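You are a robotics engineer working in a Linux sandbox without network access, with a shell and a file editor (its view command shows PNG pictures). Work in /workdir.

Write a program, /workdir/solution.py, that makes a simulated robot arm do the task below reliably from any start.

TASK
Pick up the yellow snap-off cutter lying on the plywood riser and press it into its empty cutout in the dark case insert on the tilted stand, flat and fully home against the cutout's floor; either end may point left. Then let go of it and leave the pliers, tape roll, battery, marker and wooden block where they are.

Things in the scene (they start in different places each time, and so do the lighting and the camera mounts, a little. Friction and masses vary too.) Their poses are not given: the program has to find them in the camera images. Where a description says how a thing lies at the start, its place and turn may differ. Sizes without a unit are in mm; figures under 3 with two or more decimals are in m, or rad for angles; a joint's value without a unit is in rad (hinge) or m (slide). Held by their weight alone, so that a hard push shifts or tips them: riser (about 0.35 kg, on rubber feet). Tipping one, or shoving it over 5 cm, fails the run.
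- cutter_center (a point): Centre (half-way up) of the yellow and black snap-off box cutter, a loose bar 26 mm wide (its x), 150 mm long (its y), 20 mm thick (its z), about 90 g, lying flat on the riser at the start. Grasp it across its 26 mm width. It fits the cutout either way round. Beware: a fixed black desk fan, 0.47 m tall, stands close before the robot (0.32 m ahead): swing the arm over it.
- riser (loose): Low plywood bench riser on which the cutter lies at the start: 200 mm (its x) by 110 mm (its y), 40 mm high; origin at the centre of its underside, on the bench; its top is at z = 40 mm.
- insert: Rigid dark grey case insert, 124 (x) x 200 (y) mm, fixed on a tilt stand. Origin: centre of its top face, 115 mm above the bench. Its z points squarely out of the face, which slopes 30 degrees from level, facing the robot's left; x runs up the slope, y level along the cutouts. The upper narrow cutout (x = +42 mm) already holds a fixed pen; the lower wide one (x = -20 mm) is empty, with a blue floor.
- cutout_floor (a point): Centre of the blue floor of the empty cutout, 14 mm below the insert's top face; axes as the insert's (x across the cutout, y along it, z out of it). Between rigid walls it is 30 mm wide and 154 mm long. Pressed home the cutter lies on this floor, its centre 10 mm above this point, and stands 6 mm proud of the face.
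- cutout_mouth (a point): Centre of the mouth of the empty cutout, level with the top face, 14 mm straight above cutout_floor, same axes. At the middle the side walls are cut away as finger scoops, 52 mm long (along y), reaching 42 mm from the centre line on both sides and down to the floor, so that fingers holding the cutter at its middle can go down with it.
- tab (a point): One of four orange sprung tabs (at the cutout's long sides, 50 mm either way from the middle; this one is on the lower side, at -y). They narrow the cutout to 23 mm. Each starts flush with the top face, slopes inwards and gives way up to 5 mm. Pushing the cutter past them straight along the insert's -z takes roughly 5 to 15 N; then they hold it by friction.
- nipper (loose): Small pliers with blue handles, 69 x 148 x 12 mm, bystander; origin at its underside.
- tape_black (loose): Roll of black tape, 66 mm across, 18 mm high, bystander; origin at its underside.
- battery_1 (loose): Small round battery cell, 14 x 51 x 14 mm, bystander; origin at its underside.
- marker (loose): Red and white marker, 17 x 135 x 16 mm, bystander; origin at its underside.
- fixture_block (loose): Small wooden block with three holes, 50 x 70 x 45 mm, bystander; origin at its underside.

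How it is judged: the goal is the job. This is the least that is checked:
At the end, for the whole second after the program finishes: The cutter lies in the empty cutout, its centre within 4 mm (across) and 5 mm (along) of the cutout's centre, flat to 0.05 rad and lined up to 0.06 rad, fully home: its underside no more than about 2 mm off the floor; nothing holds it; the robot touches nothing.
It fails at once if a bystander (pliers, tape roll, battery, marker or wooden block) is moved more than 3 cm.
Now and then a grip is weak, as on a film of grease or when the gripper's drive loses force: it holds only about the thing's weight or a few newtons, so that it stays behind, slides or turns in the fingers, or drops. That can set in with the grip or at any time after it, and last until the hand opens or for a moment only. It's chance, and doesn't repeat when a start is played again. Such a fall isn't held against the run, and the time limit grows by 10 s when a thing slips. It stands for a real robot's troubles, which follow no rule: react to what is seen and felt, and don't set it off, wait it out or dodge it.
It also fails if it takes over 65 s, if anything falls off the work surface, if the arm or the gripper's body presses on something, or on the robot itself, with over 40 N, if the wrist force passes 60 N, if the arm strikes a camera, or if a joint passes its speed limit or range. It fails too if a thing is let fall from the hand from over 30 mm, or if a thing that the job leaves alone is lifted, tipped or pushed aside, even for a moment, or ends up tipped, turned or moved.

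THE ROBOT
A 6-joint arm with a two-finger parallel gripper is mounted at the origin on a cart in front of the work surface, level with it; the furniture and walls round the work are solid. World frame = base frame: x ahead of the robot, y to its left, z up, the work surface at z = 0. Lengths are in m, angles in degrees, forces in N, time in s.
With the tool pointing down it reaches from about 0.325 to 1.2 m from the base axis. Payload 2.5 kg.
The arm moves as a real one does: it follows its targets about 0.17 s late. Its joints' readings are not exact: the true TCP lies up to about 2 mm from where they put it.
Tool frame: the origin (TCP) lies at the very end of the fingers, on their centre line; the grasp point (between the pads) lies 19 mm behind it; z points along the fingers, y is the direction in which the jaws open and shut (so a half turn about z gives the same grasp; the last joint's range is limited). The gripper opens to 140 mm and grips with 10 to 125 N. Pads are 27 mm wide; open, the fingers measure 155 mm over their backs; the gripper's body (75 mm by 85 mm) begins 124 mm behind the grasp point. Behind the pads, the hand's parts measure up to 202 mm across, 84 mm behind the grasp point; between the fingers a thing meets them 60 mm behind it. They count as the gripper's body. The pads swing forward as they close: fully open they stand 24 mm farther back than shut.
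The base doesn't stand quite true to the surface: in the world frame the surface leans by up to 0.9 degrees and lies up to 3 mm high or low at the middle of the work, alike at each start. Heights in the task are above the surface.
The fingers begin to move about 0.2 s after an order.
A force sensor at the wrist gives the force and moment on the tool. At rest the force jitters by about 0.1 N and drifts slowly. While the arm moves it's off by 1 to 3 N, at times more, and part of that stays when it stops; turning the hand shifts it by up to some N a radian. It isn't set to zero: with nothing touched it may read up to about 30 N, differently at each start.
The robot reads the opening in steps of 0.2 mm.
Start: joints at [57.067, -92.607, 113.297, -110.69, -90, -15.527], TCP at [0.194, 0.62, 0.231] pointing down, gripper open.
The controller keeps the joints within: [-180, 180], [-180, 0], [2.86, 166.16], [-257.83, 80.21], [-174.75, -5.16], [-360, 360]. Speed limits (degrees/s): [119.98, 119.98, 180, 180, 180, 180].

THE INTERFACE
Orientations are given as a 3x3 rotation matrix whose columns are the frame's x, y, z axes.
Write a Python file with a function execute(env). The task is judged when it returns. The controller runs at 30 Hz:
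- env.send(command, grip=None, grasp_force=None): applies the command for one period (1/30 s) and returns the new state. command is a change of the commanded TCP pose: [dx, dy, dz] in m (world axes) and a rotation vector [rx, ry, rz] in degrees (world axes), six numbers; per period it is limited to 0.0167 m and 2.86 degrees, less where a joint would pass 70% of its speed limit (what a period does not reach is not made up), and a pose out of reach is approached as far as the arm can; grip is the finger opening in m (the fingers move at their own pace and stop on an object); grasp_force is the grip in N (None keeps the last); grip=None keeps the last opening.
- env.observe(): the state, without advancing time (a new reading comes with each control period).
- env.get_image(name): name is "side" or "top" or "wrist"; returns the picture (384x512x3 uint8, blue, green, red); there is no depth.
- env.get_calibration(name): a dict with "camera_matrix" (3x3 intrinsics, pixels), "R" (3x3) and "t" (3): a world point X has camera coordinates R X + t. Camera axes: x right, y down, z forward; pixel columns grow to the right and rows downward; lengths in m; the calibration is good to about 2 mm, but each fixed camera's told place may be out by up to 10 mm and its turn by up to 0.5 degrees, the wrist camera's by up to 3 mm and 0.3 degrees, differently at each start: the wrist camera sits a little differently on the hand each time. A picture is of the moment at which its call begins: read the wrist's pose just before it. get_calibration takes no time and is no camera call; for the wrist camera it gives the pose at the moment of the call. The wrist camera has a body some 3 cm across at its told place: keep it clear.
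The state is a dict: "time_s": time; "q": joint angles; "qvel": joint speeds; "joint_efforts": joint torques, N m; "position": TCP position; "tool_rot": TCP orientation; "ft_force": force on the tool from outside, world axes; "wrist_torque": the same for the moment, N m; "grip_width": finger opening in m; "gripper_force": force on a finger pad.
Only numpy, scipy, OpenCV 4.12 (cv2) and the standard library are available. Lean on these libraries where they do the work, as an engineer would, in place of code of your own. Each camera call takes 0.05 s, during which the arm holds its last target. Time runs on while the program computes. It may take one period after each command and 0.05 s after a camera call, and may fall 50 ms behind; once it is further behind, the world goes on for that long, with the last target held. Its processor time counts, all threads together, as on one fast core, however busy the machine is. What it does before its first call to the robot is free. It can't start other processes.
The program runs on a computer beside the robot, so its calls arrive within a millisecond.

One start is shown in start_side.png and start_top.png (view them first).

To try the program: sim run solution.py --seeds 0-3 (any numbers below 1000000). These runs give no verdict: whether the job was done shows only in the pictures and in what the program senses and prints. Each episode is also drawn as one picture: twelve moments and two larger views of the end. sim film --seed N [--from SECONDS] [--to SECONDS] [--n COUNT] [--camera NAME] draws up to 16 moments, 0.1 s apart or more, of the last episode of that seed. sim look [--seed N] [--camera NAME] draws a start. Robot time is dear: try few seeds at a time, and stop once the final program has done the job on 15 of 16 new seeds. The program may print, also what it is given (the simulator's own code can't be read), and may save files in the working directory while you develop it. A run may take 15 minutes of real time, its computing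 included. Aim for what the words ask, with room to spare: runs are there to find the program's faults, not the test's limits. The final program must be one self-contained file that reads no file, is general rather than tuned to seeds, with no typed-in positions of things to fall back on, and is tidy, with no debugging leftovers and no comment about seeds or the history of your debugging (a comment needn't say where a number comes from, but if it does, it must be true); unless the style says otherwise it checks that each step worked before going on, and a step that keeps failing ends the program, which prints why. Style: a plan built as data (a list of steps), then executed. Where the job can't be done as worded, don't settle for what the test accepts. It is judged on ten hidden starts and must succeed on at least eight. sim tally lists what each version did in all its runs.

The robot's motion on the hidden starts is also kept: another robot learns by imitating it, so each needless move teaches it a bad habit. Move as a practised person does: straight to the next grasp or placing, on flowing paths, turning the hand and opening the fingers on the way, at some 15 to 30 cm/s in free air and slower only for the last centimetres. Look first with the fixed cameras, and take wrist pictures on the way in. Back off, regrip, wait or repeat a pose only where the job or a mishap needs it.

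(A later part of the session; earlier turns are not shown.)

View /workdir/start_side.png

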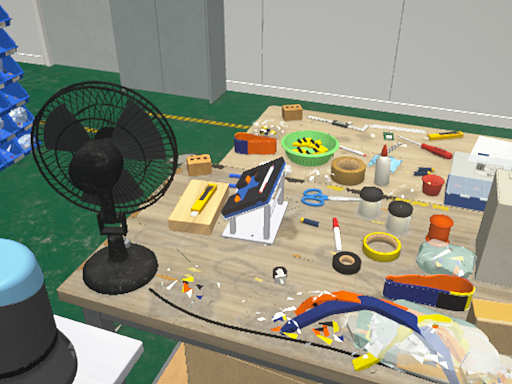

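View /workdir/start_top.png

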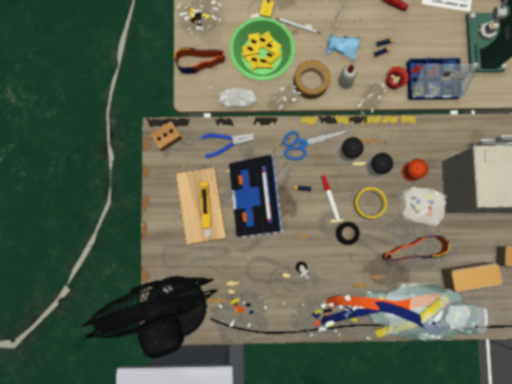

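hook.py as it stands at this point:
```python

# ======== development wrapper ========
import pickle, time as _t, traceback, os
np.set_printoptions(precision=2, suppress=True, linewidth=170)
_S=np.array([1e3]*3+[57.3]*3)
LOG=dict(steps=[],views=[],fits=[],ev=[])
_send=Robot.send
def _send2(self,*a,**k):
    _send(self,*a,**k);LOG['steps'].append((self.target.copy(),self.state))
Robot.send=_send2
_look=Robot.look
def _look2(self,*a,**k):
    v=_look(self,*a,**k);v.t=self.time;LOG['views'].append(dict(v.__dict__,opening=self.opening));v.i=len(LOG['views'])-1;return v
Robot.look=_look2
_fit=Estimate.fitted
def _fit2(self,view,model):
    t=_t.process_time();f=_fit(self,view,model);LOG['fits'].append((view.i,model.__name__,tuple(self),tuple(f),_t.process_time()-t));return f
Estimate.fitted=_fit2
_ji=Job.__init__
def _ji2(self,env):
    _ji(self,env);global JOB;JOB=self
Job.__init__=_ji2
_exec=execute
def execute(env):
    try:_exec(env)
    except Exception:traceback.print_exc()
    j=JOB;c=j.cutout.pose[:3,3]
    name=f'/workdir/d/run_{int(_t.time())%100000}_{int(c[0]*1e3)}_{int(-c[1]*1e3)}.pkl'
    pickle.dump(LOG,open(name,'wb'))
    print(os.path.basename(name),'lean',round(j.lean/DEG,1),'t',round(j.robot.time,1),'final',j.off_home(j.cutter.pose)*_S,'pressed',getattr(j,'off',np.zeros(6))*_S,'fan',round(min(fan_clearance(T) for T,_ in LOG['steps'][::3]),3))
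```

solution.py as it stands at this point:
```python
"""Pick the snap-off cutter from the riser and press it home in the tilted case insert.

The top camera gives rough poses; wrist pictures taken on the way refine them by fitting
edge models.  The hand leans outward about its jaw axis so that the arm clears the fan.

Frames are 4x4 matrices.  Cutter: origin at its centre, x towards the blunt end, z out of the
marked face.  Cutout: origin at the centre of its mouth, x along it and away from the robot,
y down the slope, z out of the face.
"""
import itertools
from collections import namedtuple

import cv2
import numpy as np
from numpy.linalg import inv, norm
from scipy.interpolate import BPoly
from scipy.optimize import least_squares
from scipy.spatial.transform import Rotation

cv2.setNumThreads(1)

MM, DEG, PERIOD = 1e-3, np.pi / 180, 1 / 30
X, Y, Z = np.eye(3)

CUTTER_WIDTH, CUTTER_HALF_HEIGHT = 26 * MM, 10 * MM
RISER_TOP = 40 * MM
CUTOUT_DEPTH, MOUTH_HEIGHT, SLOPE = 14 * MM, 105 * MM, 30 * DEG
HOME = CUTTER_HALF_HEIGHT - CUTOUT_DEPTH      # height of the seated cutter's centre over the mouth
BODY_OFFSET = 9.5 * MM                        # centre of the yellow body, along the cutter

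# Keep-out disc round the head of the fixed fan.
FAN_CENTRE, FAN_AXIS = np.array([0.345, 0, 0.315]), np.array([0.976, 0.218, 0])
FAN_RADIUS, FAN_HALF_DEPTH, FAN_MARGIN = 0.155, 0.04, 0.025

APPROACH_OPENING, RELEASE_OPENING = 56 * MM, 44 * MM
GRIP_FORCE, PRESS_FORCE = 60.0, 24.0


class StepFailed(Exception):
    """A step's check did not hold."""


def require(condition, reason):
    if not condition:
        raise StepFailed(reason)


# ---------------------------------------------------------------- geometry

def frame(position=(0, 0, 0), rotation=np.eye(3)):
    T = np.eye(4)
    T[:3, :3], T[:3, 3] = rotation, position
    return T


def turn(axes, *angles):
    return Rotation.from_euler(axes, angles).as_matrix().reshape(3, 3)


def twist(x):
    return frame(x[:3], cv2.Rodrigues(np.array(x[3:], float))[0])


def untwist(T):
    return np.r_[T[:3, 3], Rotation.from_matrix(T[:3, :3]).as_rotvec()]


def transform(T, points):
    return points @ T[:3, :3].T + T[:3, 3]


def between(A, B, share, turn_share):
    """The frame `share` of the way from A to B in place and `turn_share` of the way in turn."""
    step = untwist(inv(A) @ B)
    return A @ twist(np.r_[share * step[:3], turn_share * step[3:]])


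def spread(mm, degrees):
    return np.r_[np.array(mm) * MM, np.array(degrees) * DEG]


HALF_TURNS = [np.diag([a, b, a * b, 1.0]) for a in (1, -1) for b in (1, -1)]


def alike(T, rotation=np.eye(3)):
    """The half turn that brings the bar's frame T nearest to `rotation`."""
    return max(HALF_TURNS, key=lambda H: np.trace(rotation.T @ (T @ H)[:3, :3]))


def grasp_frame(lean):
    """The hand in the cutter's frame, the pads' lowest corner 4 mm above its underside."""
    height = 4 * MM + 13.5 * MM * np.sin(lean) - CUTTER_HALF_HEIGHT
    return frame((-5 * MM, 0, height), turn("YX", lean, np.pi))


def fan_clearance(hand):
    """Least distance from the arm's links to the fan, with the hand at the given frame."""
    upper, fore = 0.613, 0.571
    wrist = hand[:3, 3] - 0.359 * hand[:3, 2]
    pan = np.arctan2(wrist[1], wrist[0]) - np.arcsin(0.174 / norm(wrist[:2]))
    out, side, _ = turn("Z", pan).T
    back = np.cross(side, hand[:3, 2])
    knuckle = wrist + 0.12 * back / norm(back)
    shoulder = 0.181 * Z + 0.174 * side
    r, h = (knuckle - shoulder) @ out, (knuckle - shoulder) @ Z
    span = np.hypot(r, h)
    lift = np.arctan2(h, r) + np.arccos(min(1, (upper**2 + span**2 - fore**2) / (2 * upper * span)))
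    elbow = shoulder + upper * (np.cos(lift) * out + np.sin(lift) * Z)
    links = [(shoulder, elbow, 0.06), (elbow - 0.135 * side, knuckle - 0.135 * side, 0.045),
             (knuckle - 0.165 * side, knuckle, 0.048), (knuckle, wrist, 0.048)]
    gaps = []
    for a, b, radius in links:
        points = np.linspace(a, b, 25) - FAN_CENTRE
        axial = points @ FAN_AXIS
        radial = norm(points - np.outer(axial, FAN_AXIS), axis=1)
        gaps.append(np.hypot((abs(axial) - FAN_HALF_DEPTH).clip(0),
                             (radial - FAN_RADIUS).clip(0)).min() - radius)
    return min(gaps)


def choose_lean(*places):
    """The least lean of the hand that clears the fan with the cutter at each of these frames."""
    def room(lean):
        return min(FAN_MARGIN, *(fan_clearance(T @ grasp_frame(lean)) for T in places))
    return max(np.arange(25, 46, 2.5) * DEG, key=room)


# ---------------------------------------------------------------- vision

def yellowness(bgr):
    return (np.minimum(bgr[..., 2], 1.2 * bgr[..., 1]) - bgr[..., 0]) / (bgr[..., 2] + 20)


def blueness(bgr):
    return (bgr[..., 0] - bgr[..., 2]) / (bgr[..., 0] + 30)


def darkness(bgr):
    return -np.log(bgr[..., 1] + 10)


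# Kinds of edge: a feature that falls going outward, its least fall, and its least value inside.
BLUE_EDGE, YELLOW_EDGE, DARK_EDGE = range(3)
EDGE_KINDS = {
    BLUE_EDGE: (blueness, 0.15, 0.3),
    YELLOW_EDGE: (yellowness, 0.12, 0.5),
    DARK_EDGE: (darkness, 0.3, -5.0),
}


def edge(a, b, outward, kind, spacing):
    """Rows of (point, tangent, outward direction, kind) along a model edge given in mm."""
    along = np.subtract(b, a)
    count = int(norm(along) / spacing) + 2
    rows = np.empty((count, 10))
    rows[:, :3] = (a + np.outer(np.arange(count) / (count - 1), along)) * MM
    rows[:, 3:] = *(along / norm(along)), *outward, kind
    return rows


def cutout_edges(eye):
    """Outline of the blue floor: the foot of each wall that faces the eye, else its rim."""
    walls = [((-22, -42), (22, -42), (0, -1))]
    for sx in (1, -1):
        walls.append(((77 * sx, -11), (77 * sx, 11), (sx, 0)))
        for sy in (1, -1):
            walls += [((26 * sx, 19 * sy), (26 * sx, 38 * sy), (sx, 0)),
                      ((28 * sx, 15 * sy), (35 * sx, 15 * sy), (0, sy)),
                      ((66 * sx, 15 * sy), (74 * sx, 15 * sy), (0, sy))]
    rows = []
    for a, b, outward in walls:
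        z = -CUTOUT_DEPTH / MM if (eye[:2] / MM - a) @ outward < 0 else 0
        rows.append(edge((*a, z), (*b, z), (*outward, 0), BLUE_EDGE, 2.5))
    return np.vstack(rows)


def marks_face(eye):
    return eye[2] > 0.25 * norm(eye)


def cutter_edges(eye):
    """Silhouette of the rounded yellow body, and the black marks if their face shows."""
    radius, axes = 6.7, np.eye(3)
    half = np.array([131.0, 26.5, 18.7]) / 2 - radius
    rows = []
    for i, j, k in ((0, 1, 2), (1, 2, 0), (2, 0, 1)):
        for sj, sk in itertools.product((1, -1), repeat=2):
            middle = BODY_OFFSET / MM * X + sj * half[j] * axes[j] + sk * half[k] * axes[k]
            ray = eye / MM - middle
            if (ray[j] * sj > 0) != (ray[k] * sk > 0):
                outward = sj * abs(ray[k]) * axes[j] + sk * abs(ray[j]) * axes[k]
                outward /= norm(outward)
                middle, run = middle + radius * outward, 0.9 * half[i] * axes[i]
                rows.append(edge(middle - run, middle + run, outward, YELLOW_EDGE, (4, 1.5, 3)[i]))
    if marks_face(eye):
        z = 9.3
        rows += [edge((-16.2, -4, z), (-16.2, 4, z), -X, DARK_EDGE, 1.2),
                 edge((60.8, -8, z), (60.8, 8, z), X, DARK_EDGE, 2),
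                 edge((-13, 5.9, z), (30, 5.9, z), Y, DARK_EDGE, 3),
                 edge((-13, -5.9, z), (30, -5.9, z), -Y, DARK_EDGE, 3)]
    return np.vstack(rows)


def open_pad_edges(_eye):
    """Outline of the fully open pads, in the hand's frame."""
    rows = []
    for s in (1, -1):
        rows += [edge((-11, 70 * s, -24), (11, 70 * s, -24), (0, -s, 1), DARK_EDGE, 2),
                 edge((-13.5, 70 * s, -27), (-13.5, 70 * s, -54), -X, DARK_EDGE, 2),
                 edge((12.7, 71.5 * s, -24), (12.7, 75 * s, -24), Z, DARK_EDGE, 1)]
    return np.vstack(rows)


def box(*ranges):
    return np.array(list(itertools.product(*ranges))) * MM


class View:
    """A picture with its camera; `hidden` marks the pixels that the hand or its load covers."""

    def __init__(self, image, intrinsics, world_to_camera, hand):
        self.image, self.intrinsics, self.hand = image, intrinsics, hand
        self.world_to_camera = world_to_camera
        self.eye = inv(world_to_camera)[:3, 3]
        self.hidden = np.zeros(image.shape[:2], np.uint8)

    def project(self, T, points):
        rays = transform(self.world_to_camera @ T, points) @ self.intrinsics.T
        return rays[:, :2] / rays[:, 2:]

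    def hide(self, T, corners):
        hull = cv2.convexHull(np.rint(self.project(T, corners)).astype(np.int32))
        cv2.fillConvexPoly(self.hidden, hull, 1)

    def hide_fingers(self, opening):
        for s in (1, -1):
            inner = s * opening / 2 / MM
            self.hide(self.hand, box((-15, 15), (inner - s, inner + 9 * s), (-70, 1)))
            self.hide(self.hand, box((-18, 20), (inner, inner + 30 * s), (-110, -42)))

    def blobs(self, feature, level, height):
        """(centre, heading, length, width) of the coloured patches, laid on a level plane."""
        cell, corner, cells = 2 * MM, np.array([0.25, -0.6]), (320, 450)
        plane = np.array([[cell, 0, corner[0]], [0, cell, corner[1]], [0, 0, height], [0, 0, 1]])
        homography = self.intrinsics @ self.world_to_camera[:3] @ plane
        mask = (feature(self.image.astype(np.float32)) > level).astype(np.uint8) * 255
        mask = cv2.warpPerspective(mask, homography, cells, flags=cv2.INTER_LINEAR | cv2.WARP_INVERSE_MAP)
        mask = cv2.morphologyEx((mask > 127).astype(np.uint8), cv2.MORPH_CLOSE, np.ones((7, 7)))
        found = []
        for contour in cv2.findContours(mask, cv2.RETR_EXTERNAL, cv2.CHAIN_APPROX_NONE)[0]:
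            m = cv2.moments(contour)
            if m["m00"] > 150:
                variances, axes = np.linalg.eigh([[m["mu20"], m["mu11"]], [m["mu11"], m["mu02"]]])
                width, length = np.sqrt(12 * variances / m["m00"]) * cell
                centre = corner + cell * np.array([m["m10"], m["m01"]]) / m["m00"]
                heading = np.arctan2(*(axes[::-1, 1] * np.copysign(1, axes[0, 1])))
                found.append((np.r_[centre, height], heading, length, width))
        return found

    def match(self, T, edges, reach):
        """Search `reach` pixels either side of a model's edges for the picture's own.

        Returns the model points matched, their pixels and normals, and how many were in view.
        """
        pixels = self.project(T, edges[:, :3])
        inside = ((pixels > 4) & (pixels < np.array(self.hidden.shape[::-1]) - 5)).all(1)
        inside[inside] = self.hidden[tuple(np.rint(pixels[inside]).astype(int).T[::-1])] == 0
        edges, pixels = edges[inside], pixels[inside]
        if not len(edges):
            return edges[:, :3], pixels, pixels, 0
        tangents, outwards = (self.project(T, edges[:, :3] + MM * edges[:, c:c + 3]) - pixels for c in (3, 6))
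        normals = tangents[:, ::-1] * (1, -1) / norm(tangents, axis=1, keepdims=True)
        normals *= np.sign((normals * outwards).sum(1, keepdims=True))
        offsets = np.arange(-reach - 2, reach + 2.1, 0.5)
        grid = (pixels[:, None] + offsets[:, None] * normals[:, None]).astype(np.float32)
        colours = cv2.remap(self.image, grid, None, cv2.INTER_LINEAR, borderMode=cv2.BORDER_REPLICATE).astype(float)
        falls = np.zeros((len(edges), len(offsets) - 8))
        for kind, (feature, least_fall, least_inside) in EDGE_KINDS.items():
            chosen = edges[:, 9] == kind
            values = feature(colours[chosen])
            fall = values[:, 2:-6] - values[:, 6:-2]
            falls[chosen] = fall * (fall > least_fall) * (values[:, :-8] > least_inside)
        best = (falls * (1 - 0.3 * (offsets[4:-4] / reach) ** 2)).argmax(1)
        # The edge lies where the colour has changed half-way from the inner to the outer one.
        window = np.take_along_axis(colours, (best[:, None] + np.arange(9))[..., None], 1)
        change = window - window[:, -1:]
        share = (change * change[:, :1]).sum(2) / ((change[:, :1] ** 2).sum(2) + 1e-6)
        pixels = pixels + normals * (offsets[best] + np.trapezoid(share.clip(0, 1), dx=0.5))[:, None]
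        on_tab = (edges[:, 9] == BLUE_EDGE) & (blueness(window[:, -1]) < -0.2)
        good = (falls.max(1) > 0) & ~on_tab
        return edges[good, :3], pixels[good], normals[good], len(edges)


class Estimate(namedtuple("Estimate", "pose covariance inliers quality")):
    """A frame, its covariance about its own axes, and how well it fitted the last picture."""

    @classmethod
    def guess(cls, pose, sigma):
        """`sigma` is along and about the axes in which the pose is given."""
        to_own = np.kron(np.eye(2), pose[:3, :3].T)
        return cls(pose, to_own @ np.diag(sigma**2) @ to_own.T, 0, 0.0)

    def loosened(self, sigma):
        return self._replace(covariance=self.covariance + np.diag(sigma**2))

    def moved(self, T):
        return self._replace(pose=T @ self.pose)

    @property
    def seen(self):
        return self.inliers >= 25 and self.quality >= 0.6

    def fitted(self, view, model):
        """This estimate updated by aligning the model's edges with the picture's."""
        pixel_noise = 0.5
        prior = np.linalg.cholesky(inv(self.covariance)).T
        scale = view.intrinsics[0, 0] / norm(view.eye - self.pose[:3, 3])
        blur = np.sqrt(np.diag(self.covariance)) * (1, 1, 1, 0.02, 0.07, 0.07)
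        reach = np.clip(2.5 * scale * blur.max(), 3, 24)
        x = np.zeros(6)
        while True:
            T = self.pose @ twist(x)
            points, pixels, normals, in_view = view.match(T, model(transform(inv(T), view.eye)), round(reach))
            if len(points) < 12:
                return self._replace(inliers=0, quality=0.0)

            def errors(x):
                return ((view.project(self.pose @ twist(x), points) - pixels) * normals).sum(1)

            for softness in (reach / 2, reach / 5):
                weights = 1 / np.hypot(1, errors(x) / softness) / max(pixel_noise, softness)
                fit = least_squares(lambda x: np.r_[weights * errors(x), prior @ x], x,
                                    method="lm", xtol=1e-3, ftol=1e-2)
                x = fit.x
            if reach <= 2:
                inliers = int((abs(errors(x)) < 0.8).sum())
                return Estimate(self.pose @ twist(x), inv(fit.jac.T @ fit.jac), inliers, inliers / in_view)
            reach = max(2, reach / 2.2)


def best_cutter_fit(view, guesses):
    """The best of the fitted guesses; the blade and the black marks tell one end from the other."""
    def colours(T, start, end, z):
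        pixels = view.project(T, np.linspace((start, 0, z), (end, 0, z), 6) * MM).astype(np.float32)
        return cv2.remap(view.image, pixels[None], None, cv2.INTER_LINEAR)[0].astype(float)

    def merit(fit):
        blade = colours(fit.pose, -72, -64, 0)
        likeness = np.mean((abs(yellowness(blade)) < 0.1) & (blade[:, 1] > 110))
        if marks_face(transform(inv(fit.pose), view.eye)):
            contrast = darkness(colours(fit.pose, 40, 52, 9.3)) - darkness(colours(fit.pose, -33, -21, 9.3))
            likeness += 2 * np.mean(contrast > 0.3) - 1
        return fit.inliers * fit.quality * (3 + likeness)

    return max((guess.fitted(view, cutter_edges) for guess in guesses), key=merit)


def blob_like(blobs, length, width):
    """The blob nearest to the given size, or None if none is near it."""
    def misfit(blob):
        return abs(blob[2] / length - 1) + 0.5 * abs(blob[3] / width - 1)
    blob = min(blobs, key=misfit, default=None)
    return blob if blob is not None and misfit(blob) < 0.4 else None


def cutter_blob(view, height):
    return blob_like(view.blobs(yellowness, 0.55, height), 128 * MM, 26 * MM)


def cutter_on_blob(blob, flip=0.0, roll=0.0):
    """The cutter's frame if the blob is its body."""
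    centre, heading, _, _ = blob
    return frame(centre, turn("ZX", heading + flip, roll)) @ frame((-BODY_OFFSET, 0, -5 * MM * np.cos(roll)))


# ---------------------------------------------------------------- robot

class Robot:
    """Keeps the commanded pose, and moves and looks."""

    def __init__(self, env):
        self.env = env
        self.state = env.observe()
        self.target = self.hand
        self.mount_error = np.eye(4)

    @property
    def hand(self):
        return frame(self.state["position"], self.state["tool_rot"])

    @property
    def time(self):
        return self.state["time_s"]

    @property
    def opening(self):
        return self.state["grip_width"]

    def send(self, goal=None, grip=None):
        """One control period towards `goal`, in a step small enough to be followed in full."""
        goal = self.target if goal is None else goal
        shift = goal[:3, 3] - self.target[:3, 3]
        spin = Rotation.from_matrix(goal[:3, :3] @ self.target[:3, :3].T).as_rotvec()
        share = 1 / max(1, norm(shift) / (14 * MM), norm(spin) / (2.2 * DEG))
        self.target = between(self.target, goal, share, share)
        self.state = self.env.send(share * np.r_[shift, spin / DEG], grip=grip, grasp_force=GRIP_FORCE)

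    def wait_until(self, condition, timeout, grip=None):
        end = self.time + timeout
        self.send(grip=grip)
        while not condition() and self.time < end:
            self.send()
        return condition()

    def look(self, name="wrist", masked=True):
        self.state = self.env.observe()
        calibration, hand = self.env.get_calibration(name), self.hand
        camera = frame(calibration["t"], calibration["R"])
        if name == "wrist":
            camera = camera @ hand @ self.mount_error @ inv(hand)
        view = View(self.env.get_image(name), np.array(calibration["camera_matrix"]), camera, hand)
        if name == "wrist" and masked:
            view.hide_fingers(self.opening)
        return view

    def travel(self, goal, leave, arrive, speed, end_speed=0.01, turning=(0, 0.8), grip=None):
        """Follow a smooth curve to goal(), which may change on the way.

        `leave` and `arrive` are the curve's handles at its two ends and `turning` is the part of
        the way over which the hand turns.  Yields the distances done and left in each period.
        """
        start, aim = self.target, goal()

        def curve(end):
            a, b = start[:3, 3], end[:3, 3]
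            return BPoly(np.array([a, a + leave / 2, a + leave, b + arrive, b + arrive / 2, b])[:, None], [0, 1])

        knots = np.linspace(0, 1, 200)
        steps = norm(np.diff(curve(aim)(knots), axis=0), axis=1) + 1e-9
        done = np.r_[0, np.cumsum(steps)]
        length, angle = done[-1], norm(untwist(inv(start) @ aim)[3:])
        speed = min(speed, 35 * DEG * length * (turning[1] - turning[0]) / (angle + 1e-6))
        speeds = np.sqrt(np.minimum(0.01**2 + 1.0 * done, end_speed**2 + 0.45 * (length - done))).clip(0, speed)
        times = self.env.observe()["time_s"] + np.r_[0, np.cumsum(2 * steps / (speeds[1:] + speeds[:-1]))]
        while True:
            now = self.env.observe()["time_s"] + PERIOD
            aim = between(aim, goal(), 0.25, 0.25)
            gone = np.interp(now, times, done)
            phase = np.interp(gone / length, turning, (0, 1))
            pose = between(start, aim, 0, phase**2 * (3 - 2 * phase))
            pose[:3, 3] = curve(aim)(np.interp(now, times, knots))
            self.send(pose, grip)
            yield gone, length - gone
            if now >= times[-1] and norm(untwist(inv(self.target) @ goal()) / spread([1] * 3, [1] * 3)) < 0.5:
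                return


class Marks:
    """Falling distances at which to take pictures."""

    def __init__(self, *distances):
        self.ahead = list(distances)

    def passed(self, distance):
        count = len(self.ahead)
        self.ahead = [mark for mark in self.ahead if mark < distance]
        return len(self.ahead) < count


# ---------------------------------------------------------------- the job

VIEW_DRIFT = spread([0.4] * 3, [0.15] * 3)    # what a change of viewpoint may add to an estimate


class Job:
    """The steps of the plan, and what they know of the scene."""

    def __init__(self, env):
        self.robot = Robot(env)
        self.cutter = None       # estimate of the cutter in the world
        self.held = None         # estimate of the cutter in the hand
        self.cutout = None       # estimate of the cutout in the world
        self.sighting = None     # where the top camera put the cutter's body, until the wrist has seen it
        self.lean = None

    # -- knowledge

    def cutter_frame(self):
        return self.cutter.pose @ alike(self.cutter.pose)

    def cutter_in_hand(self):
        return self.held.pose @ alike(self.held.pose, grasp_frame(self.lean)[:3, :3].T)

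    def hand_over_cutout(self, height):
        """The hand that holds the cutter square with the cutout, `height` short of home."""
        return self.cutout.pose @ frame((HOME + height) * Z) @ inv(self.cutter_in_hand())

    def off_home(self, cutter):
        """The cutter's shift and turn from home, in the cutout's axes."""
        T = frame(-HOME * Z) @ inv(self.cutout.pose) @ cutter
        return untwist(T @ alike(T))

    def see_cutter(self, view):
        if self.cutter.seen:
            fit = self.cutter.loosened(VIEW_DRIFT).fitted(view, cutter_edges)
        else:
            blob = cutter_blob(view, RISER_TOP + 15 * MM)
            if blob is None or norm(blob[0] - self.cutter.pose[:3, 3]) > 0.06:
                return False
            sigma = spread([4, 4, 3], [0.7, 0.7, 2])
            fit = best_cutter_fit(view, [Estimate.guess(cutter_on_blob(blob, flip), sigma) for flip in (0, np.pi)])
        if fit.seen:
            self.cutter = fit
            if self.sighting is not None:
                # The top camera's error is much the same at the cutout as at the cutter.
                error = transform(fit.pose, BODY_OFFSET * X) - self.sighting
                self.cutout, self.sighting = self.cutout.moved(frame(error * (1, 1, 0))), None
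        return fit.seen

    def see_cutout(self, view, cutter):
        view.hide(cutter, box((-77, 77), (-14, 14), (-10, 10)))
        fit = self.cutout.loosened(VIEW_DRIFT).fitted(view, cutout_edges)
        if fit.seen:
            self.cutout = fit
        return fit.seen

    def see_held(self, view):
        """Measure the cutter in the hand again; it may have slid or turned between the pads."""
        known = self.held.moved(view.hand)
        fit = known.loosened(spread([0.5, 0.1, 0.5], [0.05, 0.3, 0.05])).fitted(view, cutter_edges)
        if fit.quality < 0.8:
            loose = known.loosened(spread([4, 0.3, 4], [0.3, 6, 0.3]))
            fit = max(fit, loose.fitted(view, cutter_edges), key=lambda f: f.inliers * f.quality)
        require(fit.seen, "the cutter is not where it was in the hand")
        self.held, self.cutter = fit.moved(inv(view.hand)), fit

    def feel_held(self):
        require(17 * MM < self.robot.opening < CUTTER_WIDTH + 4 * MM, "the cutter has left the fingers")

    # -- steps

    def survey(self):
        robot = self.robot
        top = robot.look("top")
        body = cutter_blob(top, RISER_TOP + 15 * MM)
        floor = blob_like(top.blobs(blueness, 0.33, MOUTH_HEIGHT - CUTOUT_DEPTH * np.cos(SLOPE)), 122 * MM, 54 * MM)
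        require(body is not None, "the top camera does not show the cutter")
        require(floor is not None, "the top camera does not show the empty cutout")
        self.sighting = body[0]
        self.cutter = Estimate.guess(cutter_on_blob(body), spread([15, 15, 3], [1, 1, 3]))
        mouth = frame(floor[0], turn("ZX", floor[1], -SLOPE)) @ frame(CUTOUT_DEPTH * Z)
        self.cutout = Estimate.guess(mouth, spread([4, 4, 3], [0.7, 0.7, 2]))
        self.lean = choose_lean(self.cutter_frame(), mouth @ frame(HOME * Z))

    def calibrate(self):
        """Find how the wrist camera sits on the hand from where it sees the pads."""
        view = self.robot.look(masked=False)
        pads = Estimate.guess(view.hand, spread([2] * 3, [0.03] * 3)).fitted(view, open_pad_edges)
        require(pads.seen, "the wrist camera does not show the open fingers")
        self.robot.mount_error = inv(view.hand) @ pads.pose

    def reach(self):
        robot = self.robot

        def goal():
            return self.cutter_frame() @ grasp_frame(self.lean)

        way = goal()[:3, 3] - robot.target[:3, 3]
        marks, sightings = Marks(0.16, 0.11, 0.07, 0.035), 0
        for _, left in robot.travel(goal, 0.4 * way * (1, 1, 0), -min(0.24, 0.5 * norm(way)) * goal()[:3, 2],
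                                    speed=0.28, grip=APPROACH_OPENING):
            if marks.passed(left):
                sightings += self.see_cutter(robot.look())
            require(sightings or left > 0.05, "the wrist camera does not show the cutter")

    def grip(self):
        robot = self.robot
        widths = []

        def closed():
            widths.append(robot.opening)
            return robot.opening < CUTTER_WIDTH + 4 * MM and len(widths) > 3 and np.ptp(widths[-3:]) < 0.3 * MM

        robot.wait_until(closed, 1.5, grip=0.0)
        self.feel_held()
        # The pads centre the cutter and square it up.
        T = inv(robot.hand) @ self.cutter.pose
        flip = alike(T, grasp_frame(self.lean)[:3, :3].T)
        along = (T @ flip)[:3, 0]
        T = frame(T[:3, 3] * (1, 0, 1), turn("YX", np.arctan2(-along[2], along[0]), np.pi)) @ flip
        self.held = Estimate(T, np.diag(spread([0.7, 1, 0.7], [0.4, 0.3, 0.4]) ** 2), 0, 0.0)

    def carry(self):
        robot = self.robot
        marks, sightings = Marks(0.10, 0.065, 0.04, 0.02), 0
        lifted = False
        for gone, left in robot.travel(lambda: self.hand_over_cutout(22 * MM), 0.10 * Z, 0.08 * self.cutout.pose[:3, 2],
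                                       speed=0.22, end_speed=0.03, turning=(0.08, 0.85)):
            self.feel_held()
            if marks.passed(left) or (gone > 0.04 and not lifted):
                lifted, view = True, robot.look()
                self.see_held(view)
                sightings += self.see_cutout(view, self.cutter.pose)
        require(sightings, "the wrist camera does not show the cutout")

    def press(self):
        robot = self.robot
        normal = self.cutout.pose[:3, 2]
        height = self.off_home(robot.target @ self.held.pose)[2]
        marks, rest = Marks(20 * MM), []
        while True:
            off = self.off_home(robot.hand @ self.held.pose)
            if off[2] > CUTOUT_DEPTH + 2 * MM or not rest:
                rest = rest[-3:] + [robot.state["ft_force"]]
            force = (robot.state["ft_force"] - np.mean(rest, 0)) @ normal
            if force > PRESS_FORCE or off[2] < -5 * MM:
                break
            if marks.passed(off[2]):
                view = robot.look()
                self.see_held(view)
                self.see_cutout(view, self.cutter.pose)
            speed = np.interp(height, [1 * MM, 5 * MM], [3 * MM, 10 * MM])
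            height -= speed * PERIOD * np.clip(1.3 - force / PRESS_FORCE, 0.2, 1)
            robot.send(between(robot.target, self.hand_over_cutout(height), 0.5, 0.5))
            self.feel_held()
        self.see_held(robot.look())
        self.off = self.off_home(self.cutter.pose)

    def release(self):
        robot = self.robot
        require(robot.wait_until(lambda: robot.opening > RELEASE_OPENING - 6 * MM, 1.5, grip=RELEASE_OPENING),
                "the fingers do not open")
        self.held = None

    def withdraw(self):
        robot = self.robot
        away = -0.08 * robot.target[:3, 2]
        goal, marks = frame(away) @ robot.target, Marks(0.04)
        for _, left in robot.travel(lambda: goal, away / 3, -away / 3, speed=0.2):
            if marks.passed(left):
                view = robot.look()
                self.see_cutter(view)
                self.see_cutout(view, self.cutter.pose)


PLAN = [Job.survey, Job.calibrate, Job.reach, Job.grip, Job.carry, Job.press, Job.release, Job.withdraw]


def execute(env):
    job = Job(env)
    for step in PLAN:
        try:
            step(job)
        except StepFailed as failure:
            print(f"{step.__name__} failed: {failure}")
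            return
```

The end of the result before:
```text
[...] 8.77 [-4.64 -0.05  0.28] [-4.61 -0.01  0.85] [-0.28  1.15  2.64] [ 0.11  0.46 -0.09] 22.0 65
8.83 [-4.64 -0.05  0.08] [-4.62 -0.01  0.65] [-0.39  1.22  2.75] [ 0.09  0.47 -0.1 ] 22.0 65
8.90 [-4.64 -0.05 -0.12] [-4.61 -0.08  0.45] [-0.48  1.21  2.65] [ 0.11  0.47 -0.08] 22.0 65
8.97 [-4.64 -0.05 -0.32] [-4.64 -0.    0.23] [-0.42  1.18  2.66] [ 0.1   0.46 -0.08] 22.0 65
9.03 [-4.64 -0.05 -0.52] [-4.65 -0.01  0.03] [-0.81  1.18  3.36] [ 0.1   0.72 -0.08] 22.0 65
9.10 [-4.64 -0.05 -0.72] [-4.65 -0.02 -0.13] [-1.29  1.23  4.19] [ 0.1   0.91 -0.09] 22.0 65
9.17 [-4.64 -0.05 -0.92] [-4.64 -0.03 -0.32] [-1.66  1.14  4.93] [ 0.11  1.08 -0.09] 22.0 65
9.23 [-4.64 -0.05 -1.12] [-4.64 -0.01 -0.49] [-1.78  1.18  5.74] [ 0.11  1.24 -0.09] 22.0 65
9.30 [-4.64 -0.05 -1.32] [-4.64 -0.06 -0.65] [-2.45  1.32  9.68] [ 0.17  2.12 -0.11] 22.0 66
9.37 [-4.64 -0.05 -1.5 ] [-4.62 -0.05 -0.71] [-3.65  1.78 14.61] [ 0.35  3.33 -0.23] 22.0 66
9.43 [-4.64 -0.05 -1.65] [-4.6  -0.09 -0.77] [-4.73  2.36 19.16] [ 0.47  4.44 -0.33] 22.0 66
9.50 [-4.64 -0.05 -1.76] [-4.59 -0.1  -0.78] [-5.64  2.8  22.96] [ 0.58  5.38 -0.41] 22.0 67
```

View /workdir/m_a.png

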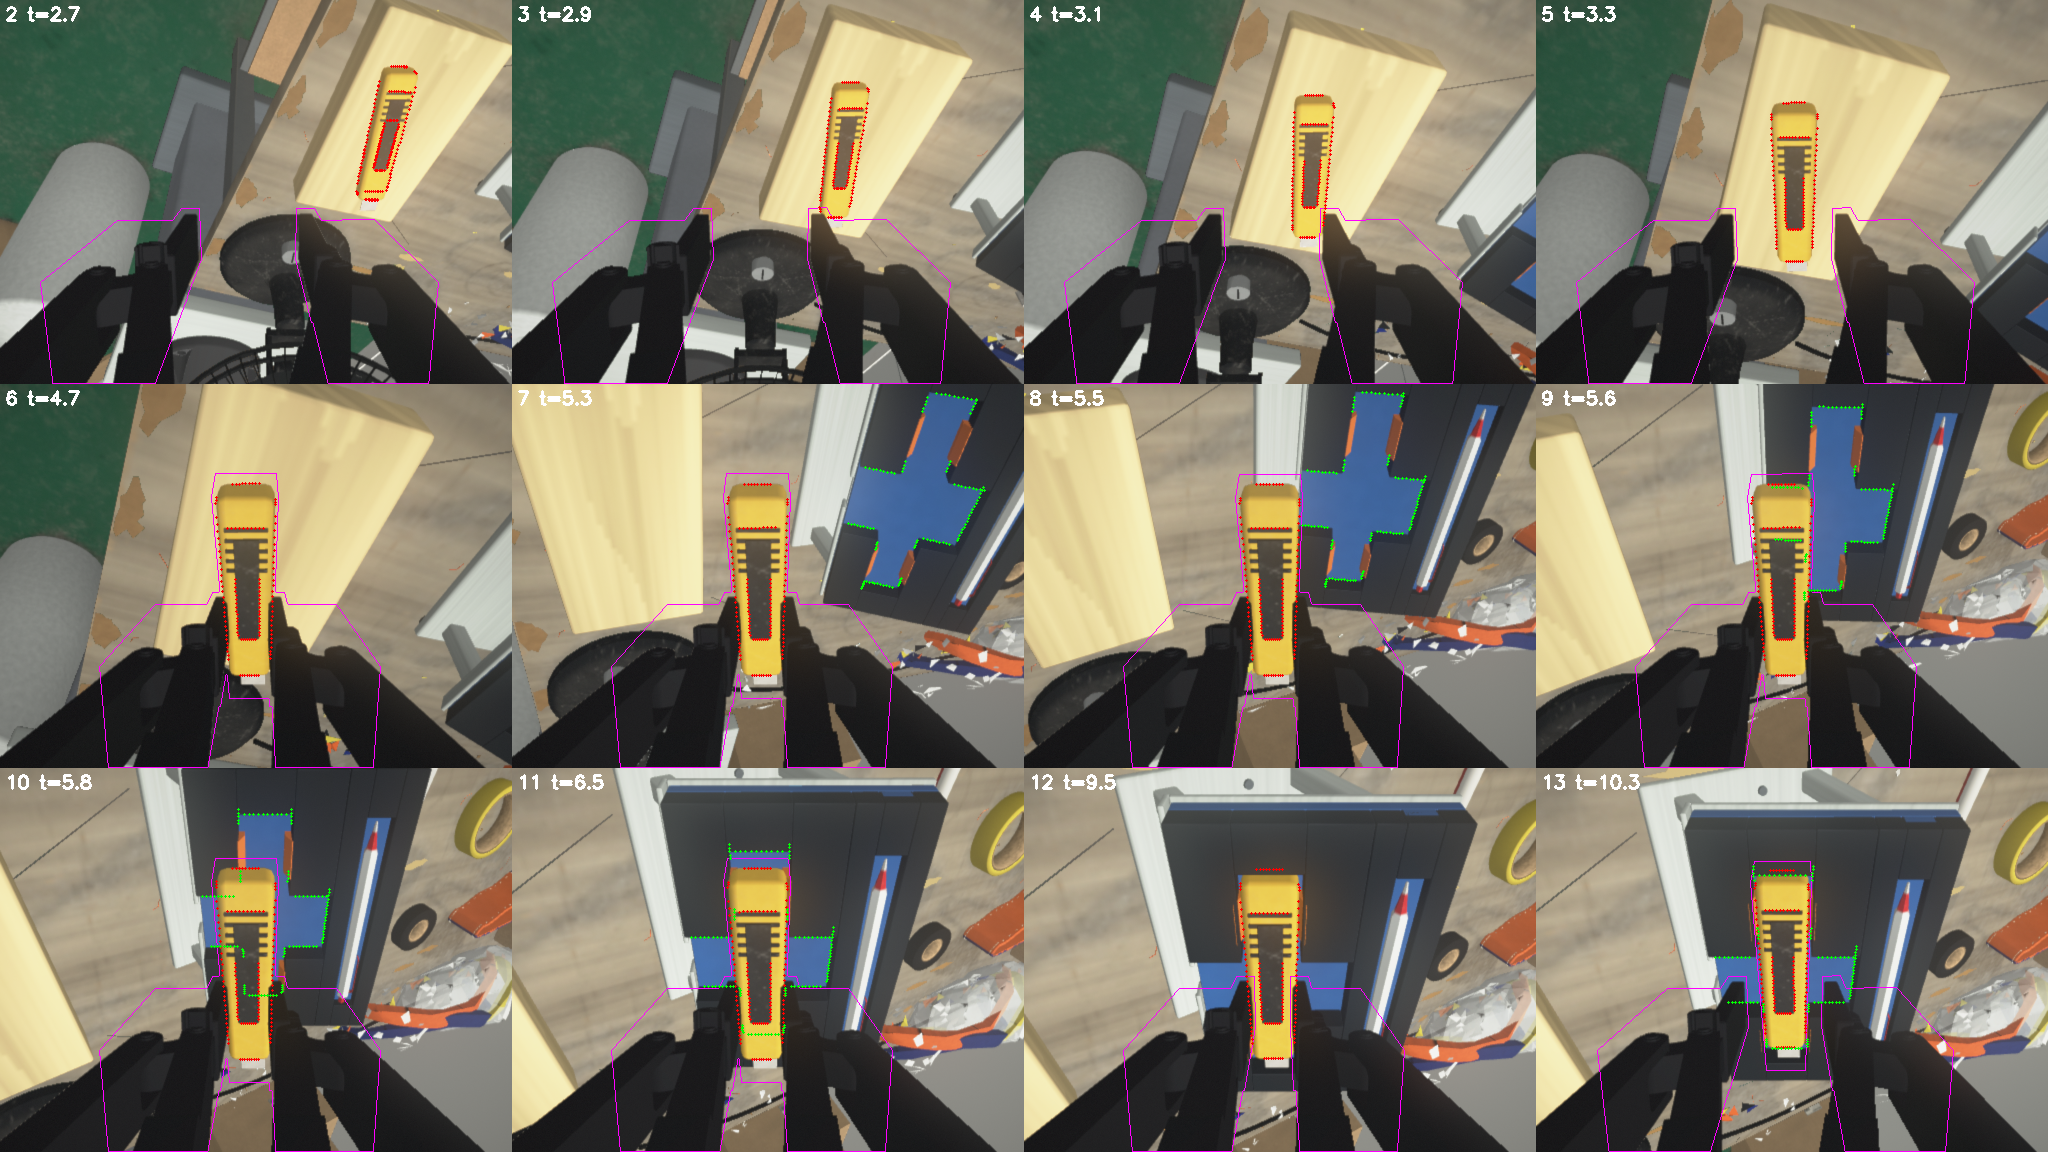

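```bash
cd /workdir; python3 - <<'E'
s=open('solution.py').read()
s=s[:s.index('# ---------------------------------------------------------------- the job')]
s=s.replace("BODY_OFFSET = 9.5 * MM                        # centre of the yellow body, along the cutter",
"BODY_CENTRE = np.array([9.5, 0, -0.8]) * MM   # of the yellow body, in the cutter's frame\nMARKS_HEIGHT = 8.5 * MM                       # of the black marks, in the cutter's frame")
s=s.replace("BODY_OFFSET / MM * X +","BODY_CENTRE / MM +").replace("z = 9.3\n","z = MARKS_HEIGHT / MM\n")
s=s.replace("colours(fit.pose, 40, 52, 9.3)) - darkness(colours(fit.pose, -33, -21, 9.3))","colours(fit.pose, 40, 52)) - darkness(colours(fit.pose, -33, -21))").replace("def colours(T, start, end, z):","def colours(T, start, end, z=MARKS_HEIGHT / MM):")
s=s.replace('''    return frame(centre, turn("ZX", heading + flip, roll)) @ frame((-BODY_OFFSET, 0, -5 * MM * np.cos(roll)))''','''    return frame(centre, turn("ZX", heading, slope) @ turn("ZX", flip, roll)) @ frame(-BODY_CENTRE)''').replace("flip=0.0, roll=0.0):","flip=0.0, roll=0.0, slope=0.0):")
s=s.replace("lowest corner 4 mm above its underside","lowest corner 3 mm above its underside").replace("height = 4 * MM + 13.5 * MM * np.sin(lean)","height = 3 * MM + PAD_HALF_WIDTH * np.sin(lean)")
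s=s.replace("APPROACH_OPENING, RELEASE","PAD_HALF_WIDTH = 13.5 * MM\nAPPROACH_OPENING, RELEASE")
s=s.replace('''class Marks:''','''    def lower(self, pose_at, height_of, axis, force_limit, overrun, glance=None):
        """Lower the hand along `axis`, through pose_at(height), until it is pushed back.

        Slows down towards height 0 and gives up `overrun` below it.  Returns whether the force
        was reached.  glance(height) is called in each period.
        """
        height = height_of(self.target)
        rest = self.state["ft_force"]
        while True:
            push = (self.state["ft_force"] - rest) @ axis
            if push > force_limit or height < -overrun:
                break
            if glance:
                glance(height_of(self.hand))
            speed = np.interp(height, (1 * MM, 4 * MM), (4 * MM, 15 * MM))
            height -= speed * PERIOD * np.clip(1.3 - push / force_limit, 0.3, 1)
            self.send(between(self.target, pose_at(height), 0.5, 0.3))
        self.halt()
        return push > force_limit

    def halt(self):
        """Take back what the arm has not yet followed."""
        self.send(between(self.target, self.hand, 0.6, 0))


class Marks:''').replace("                return\n\n\n    def lower","                return\n\n    def lower")
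s+='''# ---------------------------------------------------------------- the job

VIEW_DRIFT = spread([0.4] * 3, [0.15] * 3)    # what a change of viewpoint may add to an estimate
HOVER = 21 * MM                               # over home, where the carrying ends and the pressing begins
SEATED = spread([3, 3, 1.3], [2.5, 1.2, 2.5])
IN_MOUTH = spread([2.5, 3, 14], [15, 4, 2])


class Job:
    """The steps of the plan, and what they know of the scene."""

    def __init__(self, env):
        self.robot = Robot(env)
        self.cutter = None       # estimate of the cutter in the world
        self.held = None         # estimate of the cutter in the hand
        self.cutout = None       # estimate of the cutout in the world
        self.on_riser = None     # the cutter's frame as it lay at the start
        self.sighting = None     # where the top camera put its body, until the wrist camera has seen it
        self.lean = None

    # -- knowledge

    def cutter_frame(self):
        """The cutter's frame with x away from the robot and z up; square with the cutout if in it."""
        if self.within(IN_MOUTH, self.cutter.pose):
            return self.cutout.pose @ frame(self.off_home(self.cutter.pose)[:3] + HOME * Z)
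        return self.cutter.pose @ alike(self.cutter.pose)

    def cutter_in_hand(self):
        return self.held.pose @ alike(self.held.pose, grasp_frame(self.lean)[:3, :3].T)

    def hand_over_cutout(self, height):
        """The hand that holds the cutter square with the cutout, `height` short of home."""
        return self.cutout.pose @ frame((HOME + height) * Z) @ inv(self.cutter_in_hand())

    def off_home(self, cutter):
        """The cutter's shift and turn from home, in the cutout's axes."""
        T = frame(-HOME * Z) @ inv(self.cutout.pose) @ cutter
        return untwist(T @ alike(T))

    def within(self, limits, cutter):
        return (abs(self.off_home(cutter)) < limits).all()

    def grasp_fits(self):
        """Whether, held as it is, the cutter can go home with the fingers and the arm clear."""
        hand = inv(self.cutter_in_hand())
        lean = np.arctan2(-hand[0, 2], -hand[2, 2])
        tips = hand[2, 3] + CUTTER_HALF_HEIGHT - PAD_HALF_WIDTH * abs(np.sin(lean))
        return (1 * MM < tips < 11 * MM and -11 * MM < hand[0, 3] < 3 * MM and lean < 50 * DEG
                and fan_clearance(self.hand_over_cutout(0)) > -5 * MM)

    # -- sensing

    def see_cutter(self, view):
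        if self.cutter.seen:
            fit = self.cutter.loosened(VIEW_DRIFT).fitted(view, cutter_edges)
        else:
            blob = cutter_blob(view, RISER_TOP + CUTTER_HALF_HEIGHT)
            if blob is None or norm(blob[0] - self.sighting) > 0.06:
                return False
            sigma = spread([4, 4, 3], [0.7, 0.7, 2])
            fit = best_cutter_fit(view, [Estimate.guess(cutter_on_blob(blob, flip), sigma) for flip in (0, np.pi)])
        if fit.seen:
            self.cutter = fit
            if self.sighting is not None:
                # The top camera's error is much the same at the cutout as at the cutter.
                error = transform(fit.pose, BODY_CENTRE) - self.sighting
                self.cutout, self.sighting = self.cutout.moved(frame(error * (1, 1, 0))), None
                self.on_riser = self.cutter_frame()
        return fit.seen

    def search_cutter(self, view):
        """Look for the cutter lying any way up on the bench, the riser or the insert."""
        sigma = spread([4, 4, 8], [2, 8, 3])
        guesses = [Estimate(self.cutter.pose, np.diag(sigma**2), 0, 0.0)]
        for support, slope in ((0, 0), (RISER_TOP, 0), (MOUTH_HEIGHT, -SLOPE)):
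            blob = cutter_blob(view, support + CUTTER_HALF_HEIGHT)
            if blob is not None:
                guesses += [Estimate(cutter_on_blob(blob, flip, roll, slope), np.diag(sigma**2), 0, 0.0)
                            for flip in (0, np.pi) for roll in np.arange(4) * np.pi / 2]
        fit = best_cutter_fit(view, guesses)
        found = fit.inliers >= 60 and fit.quality >= 0.75
        if found:
            self.cutter = fit
        return found

    def see_cutout(self, view):
        view.hide(self.cutter.pose, box((-77, 77), (-14, 14), (-10, 10)))
        fit = self.cutout.loosened(VIEW_DRIFT).fitted(view, cutout_edges)
        if fit.seen:
            self.cutout = fit
        return fit.seen

    def see_held(self, view):
        """Measure the cutter in the hand again.  Returns whether it has slid or turned."""
        known = self.held.moved(view.hand)
        fit = known.loosened(spread([0.7, 0.1, 0.7], [0.05, 0.3, 0.05])).fitted(view, cutter_edges)
        if fit.quality < 0.85:
            loose = known.loosened(spread([5, 0.3, 5], [0.3, 6, 0.3]))
            fit = best_cutter_fit(view, [known, loose, *(loose._replace(pose=known.pose @ twist(np.r_[0, 0, 0, pitch * Y]))
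                                                         for pitch in (-15 * DEG, 15 * DEG))])
        require(fit.seen, "the cutter is not where it was in the hand")
        self.held, self.cutter = fit.moved(inv(view.hand)), fit
        return norm(untwist(inv(known.pose) @ fit.pose) / spread([4.5] * 3, [4] * 3)) > 1

    def holding(self):
        return 18 * MM < self.robot.opening < CUTTER_WIDTH + 4 * MM

    # -- steps

    def survey(self):
        top = self.robot.look("top")
        body = cutter_blob(top, RISER_TOP + CUTTER_HALF_HEIGHT)
        floor = blob_like(top.blobs(blueness, 0.33, MOUTH_HEIGHT - CUTOUT_DEPTH * np.cos(SLOPE)), 122 * MM, 54 * MM)
        require(body is not None, "the top camera does not show the cutter")
        require(floor is not None, "the top camera does not show the empty cutout")
        self.sighting = body[0]
        self.cutter = Estimate.guess(cutter_on_blob(body), spread([15, 15, 3], [1, 1, 3]))
        mouth = frame(floor[0], turn("ZX", floor[1], -SLOPE)) @ frame(CUTOUT_DEPTH * Z)
        self.cutout = Estimate.guess(mouth, spread([4, 4, 3], [0.7, 0.7, 2]))
        self.lean = choose_lean(self.cutter_frame(), mouth @ frame(HOME * Z))

    def calibrate(self):
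        """Find how the wrist camera sits on the hand from where it sees the pads."""
        view = self.robot.look(masked=False)
        pads = Estimate.guess(view.hand, spread([2] * 3, [0.03] * 3)).fitted(view, open_pad_edges)
        require(pads.seen, "the wrist camera does not show the open fingers")
        self.robot.mount_error = inv(view.hand) @ pads.pose

    def reach(self, short=0.0):
        """Bring the open fingers round the cutter, or to `short` above that."""
        robot = self.robot

        def goal():
            return self.cutter_frame() @ frame(short * Z) @ grasp_frame(self.lean)

        way = goal()[:3, 3] - robot.target[:3, 3]
        marks = Marks(0.16, 0.11, 0.07, 0.035)
        for _, left in robot.travel(goal, 0.4 * way * (1, 1, 0), -min(0.24, 0.5 * norm(way)) * goal()[:3, 2],
                                    speed=0.28, grip=APPROACH_OPENING):
            if marks.passed(left):
                self.see_cutter(robot.look())
            require(self.cutter.seen or left > 0.05, "the wrist camera does not show the cutter")

    def reach_by_feel(self):
        """Reach for a cutter that may lie against something, feeling the way down."""
        robot = self.robot
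        if abs(transform(inv(self.cutter_frame()), robot.target[:3, 3]) / (20 * MM, 8 * MM, 25 * MM)).max() > 1:
            self.reach(short=20 * MM)
        goal, up = self.cutter_frame() @ grasp_frame(self.lean), self.cutter_frame()[:3, 2]

        def height_of(hand):
            return (hand[:3, 3] - goal[:3, 3]) @ up

        above = frame(max(0, height_of(robot.target)) * up) @ goal
        robot.go(above, speed=0.05)
        if robot.lower(lambda height: frame(height * up) @ goal, height_of, up, TOUCH_FORCE, overrun=0):
            require(height_of(robot.hand) < 6 * MM, "something is in the fingers' way")
            robot.go(frame(2 * MM * up) @ robot.hand, speed=0.05)

    def grip(self):
        robot = self.robot
        widths = []

        def closed():
            widths.append(robot.opening)
            return robot.opening < CUTTER_WIDTH + 4 * MM and len(widths) > 3 and np.ptp(widths[-3:]) < 0.3 * MM

        robot.wait_until(closed, 1.5, grip=0.0)
        require(self.holding(), "the fingers did not close on the cutter's width")
        # The pads centre the cutter and square it up.
        T = inv(robot.hand) @ self.cutter.pose
        flip = alike(T, grasp_frame(self.lean)[:3, :3].T)
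        along = (T @ flip)[:3, 0]
        T = frame(T[:3, 3] * (1, 0, 1), turn("YX", np.arctan2(-along[2], along[0]), np.pi)) @ flip
        self.held = Estimate(T, np.diag(spread([1, 1, 1.5], [0.4, 0.5, 0.4]) ** 2), 0, 0.0)

    def carry(self):
        """Lift the cutter and bring it square over the cutout, unless it is in the mouth already."""
        robot = self.robot
        if self.within(IN_MOUTH, self.cutter.pose):
            return
        start, normal = robot.target[:3, 3], self.cutout.pose[:3, 2]
        way = self.hand_over_cutout(HOVER)[:3, 3] - start
        marks, sightings, lifted = Marks(0.10, 0.065, 0.04, 0.02), 0, False
        leave = (min(0.04, 0.5 * norm(way)) + max(0.015, way[2])) * Z
        for gone, left in robot.travel(lambda: self.hand_over_cutout(HOVER), leave, min(0.08, 0.5 * norm(way)) * normal,
                                       speed=0.22, end_speed=0.02, turning=(0.08, 0.85)):
            require(self.holding(), "the cutter has left the fingers")
            if gone > 0.035 and not lifted or marks.passed(left):
                view = robot.look()
                slipped = self.see_held(view)
                require(lifted or not slipped, "the cutter slips as it is lifted")
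                require(self.grasp_fits(), "the cutter is held too far from its middle")
                sightings += self.see_cutout(view)
                lifted = True
        require(sightings, "the wrist camera does not show the cutout")

    def press(self):
        robot = self.robot
        marks = Marks(HOVER - 1 * MM)

        def glance(height):
            require(self.holding(), "the cutter has left the fingers")
            if marks.passed(height):
                view = robot.look()
                self.see_held(view)
                self.see_cutout(view)

        pressed = robot.lower(self.hand_over_cutout, lambda hand: self.off_home(hand @ self.held.pose)[2],
                              self.cutout.pose[:3, 2], PRESS_FORCE, overrun=3.5 * MM, glance=glance)
        self.see_held(robot.look())
        require(self.within(SEATED, self.cutter.pose), "the cutter did not go home")
        require(pressed, "the cutter met no firm floor")

    def release(self):
        robot = self.robot
        require(robot.wait_until(lambda: robot.opening > RELEASE_OPENING - 6 * MM, 1.5, grip=RELEASE_OPENING),
                "the fingers do not open")
        self.held = None

    def withdraw(self):
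        """Draw the hand back and check on the way that the cutter has stayed home."""
        robot = self.robot
        away = -0.07 * robot.target[:3, 2]
        goal, marks, seen = frame(away) @ robot.target, Marks(0.035), False
        for _, left in robot.travel(lambda: goal, away / 3, -away / 3, speed=0.2):
            if marks.passed(left):
                seen = self.see_cutter(robot.look())
        require(seen or self.see_cutter(robot.look()), "the wrist camera does not show the cutter in the cutout")
        require(self.within(SEATED, self.cutter.pose), "the cutter has not stayed home")

    def put_down(self):
        """If the cutter is still in the fingers, and not resting on the insert, lay it on the riser."""
        robot = self.robot
        robot.halt()
        if not self.holding() or self.held is None:
            return
        if self.off_home(robot.hand @ self.held.pose)[2] < CUTOUT_DEPTH + 2 * MM \\
                and norm(self.off_home(robot.hand @ self.held.pose)[:2]) < 20 * MM:
            return
        # The hand keeps its lean; a cutter that has turned swings level as its lower end lands.
        centre = self.held.pose[:3, 3]
        goal = self.on_riser @ frame(rotation=grasp_frame(self.lean)[:3, :3]) @ frame(-centre)
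        droop = 75 * MM * abs((goal @ self.held.pose)[2, 0])
        above = frame((10 * MM + droop) * Z) @ goal
        lift = 0.4 * norm((above - robot.target)[:2, 3]) * Z
        for _ in robot.travel(lambda: above, lift / 2, lift, speed=0.2):
            if not self.holding():
                return
        robot.lower(lambda height: frame(height * Z) @ goal, lambda hand: hand[2, 3] - goal[2, 3], Z,
                    TOUCH_FORCE, overrun=2 * MM)
        self.cutter = self.held.moved(robot.hand)

    def find(self):
        """Find the cutter after a mishap, from farther back if it cannot be seen from here."""
        robot = self.robot
        require(self.sighting is None, "the cutter has never been seen from the wrist")
        if not self.search_cutter(robot.look()):
            self.look_from_above(self.cutter.pose[:3, 3])
            if not self.search_cutter(robot.look()):
                blob = cutter_blob(robot.look("top"), RISER_TOP)
                require(blob is not None, "no camera shows the cutter")
                self.look_from_above(blob[0])
                require(self.search_cutter(robot.look()), "the wrist camera does not show the cutter")
        require(abs(self.cutter.pose[2, 2]) > 0.6, "the cutter lies on its side")
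        self.lean = choose_lean(self.cutter_frame(), self.cutout.pose @ frame(HOME * Z))

    def look_from_above(self, point):
        goal = frame(np.r_[point[:2], 0.2] + 0.08 * X, turn("YX", 25 * DEG, np.pi))
        rise = 0.04 * Z
        for _ in self.robot.travel(lambda: goal, rise, 0 * rise, speed=0.2, turning=(0.2, 1), grip=0.1):
            pass


# ---------------------------------------------------------------- the plan

PLAN = [Job.survey, Job.calibrate, Job.reach, Job.grip, Job.carry, Job.press, Job.release, Job.withdraw]
AFTER_MISHAP = [Job.put_down, Job.release, Job.find, Job.reach_by_feel,
                Job.grip, Job.carry, Job.press, Job.release, Job.withdraw]
TRIES = 3


def execute(env):
    job, steps, failures = Job(env), list(PLAN), Counter()
    while steps:
        step = steps.pop(0)
        try:
            step(job)
        except StepFailed as failure:
            print(f"{job.robot.time:.1f} s, {step.__name__}: {failure}")
            failures[step] += 1
            if failures[step] == TRIES:
                print(f"Giving up: {step.__name__} failed {TRIES} times.")
                return
            steps = [step, *steps] if step in (Job.survey, Job.calibrate) else list(AFTER_MISHAP)
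    print("The cutter is home.")
'''
s=s.replace("from collections import namedtuple","from collections import Counter, namedtuple").replace("GRIP_FORCE, PRESS_FORCE = 60.0, 24.0","GRIP_FORCE, PRESS_FORCE, TOUCH_FORCE = 60.0, 24.0, 12.0")
s=s.replace('''    def lower(self''','''    def go(self, goal, speed):
        """Move straight to a frame close by."""
        way = goal[:3, 3] - self.target[:3, 3]
        periods = int(max(norm(way) / speed, norm(untwist(inv(self.target) @ goal)[3:]) / (30 * DEG)) / PERIOD) + 1
        for left in range(periods, 0, -1):
            self.send(between(self.target, goal, 1 / left, 1 / left))

    def lower(self''')
open('solution.py','w').write(s)
h=open('hook.py').read()
h=h.replace("""'pressed',getattr(j,'off',np.zeros(6))*_S,""","""'pressed',[o*_S for o in OFF],""").replace("_exec=execute","""OFF=[]
_rel=Job.release
def release(self):
    OFF.append(self.off_home(self.cutter.pose));PRE(self);_rel(self)
def PRE(j):pass
for _l in (PLAN,AFTER_MISHAP):_l[:]=[release if f is _rel else f for f in _l]
_exec=execute""")
open('hook.py','w').write(h)
E
cat > probe.py <<'E'
def PRE(j):
    r=j.robot;ax=j.cutout.pose[:3,0]
    r.go(j.hand_over_cutout(.004),.01)
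    base=r.target.copy();out=[]
    for sg in (1,-1):
        for _ in range(10):r.send()
        F0=r.state['ft_force'];tr=[]
        for k in range(90):
            r.send(frame(sg*ax*k*.0001)@base);f=-(r.state['ft_force']-F0)@ax*sg
            tr.append((j.off_home(r.hand@j.held.pose)[0]*1e3,f))
            if f>14:break
        print('probe',sg,np.array(tr)[-16::2].round(1).tolist())
        r.go(base,.01)
    r.go(j.hand_over_cutout(0),.005)
E
cat solution.py hook.py probe.py > dev.py && sim run dev.py --seeds 2-4
```

```text
seed 2: stopped at 9.44 s: the force at the wrist passed 60 N (9.44 s)
  peaks (forces smoothed over 0.04 s; joint_speed as a share of its limit): {'wrist_N': 61.44, 'joint_speed': 0.27}
  printed:
    8.9 s, press: the cutter did not go home
seed 3: ran (16.47 s)
  peaks (forces smoothed over 0.04 s; joint_speed as a share of its limit): {'wrist_N': 27.06, 'joint_speed': 0.25}
  printed:
    probe 1 [[2.9, 2.6], [3.1, 2.9], [3.2, 5.0], [3.2, 6.8], [3.3, 8.4], [3.3, 10.5], [3.4, 12.0], [3.4, 14.0]]
    probe -1 [[-0.9, 2.8], [-0.9, 4.4], [-1.0, 6.0], [-1.0, 7.6], [-1.1, 9.1], [-1.1, 10.7], [-1.1, 12.2], [-1.2, 13.8]]
    The cutter is home.
    run_15034_455_186.pkl lean 35.0 t 15.2 final [-0.52  0.69  0.23  0.04 -0.53 -0.11] pressed [array([-0.67,  0.02,  0.63,  0.01, -0.61,  0.01])] fan 0.031
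seed 4: stopped at 25.42 s: the force at the wrist passed 60 N (25.42 s)
  peaks (forces smoothed over 0.04 s; joint_speed as a share of its limit): {'wrist_N': 60.08, 'joint_speed': 0.27}
  printed:
    5.1 s, carry: the cutter slips as it is lifted
seed 2 drawn, picture: /workdir/pics/film_16_2.png
seed 3 drawn, picture: /workdir/pics/film_16_3.png
seed 4 drawn, picture: /workdir/pics/film_16_4.png
3 run
```

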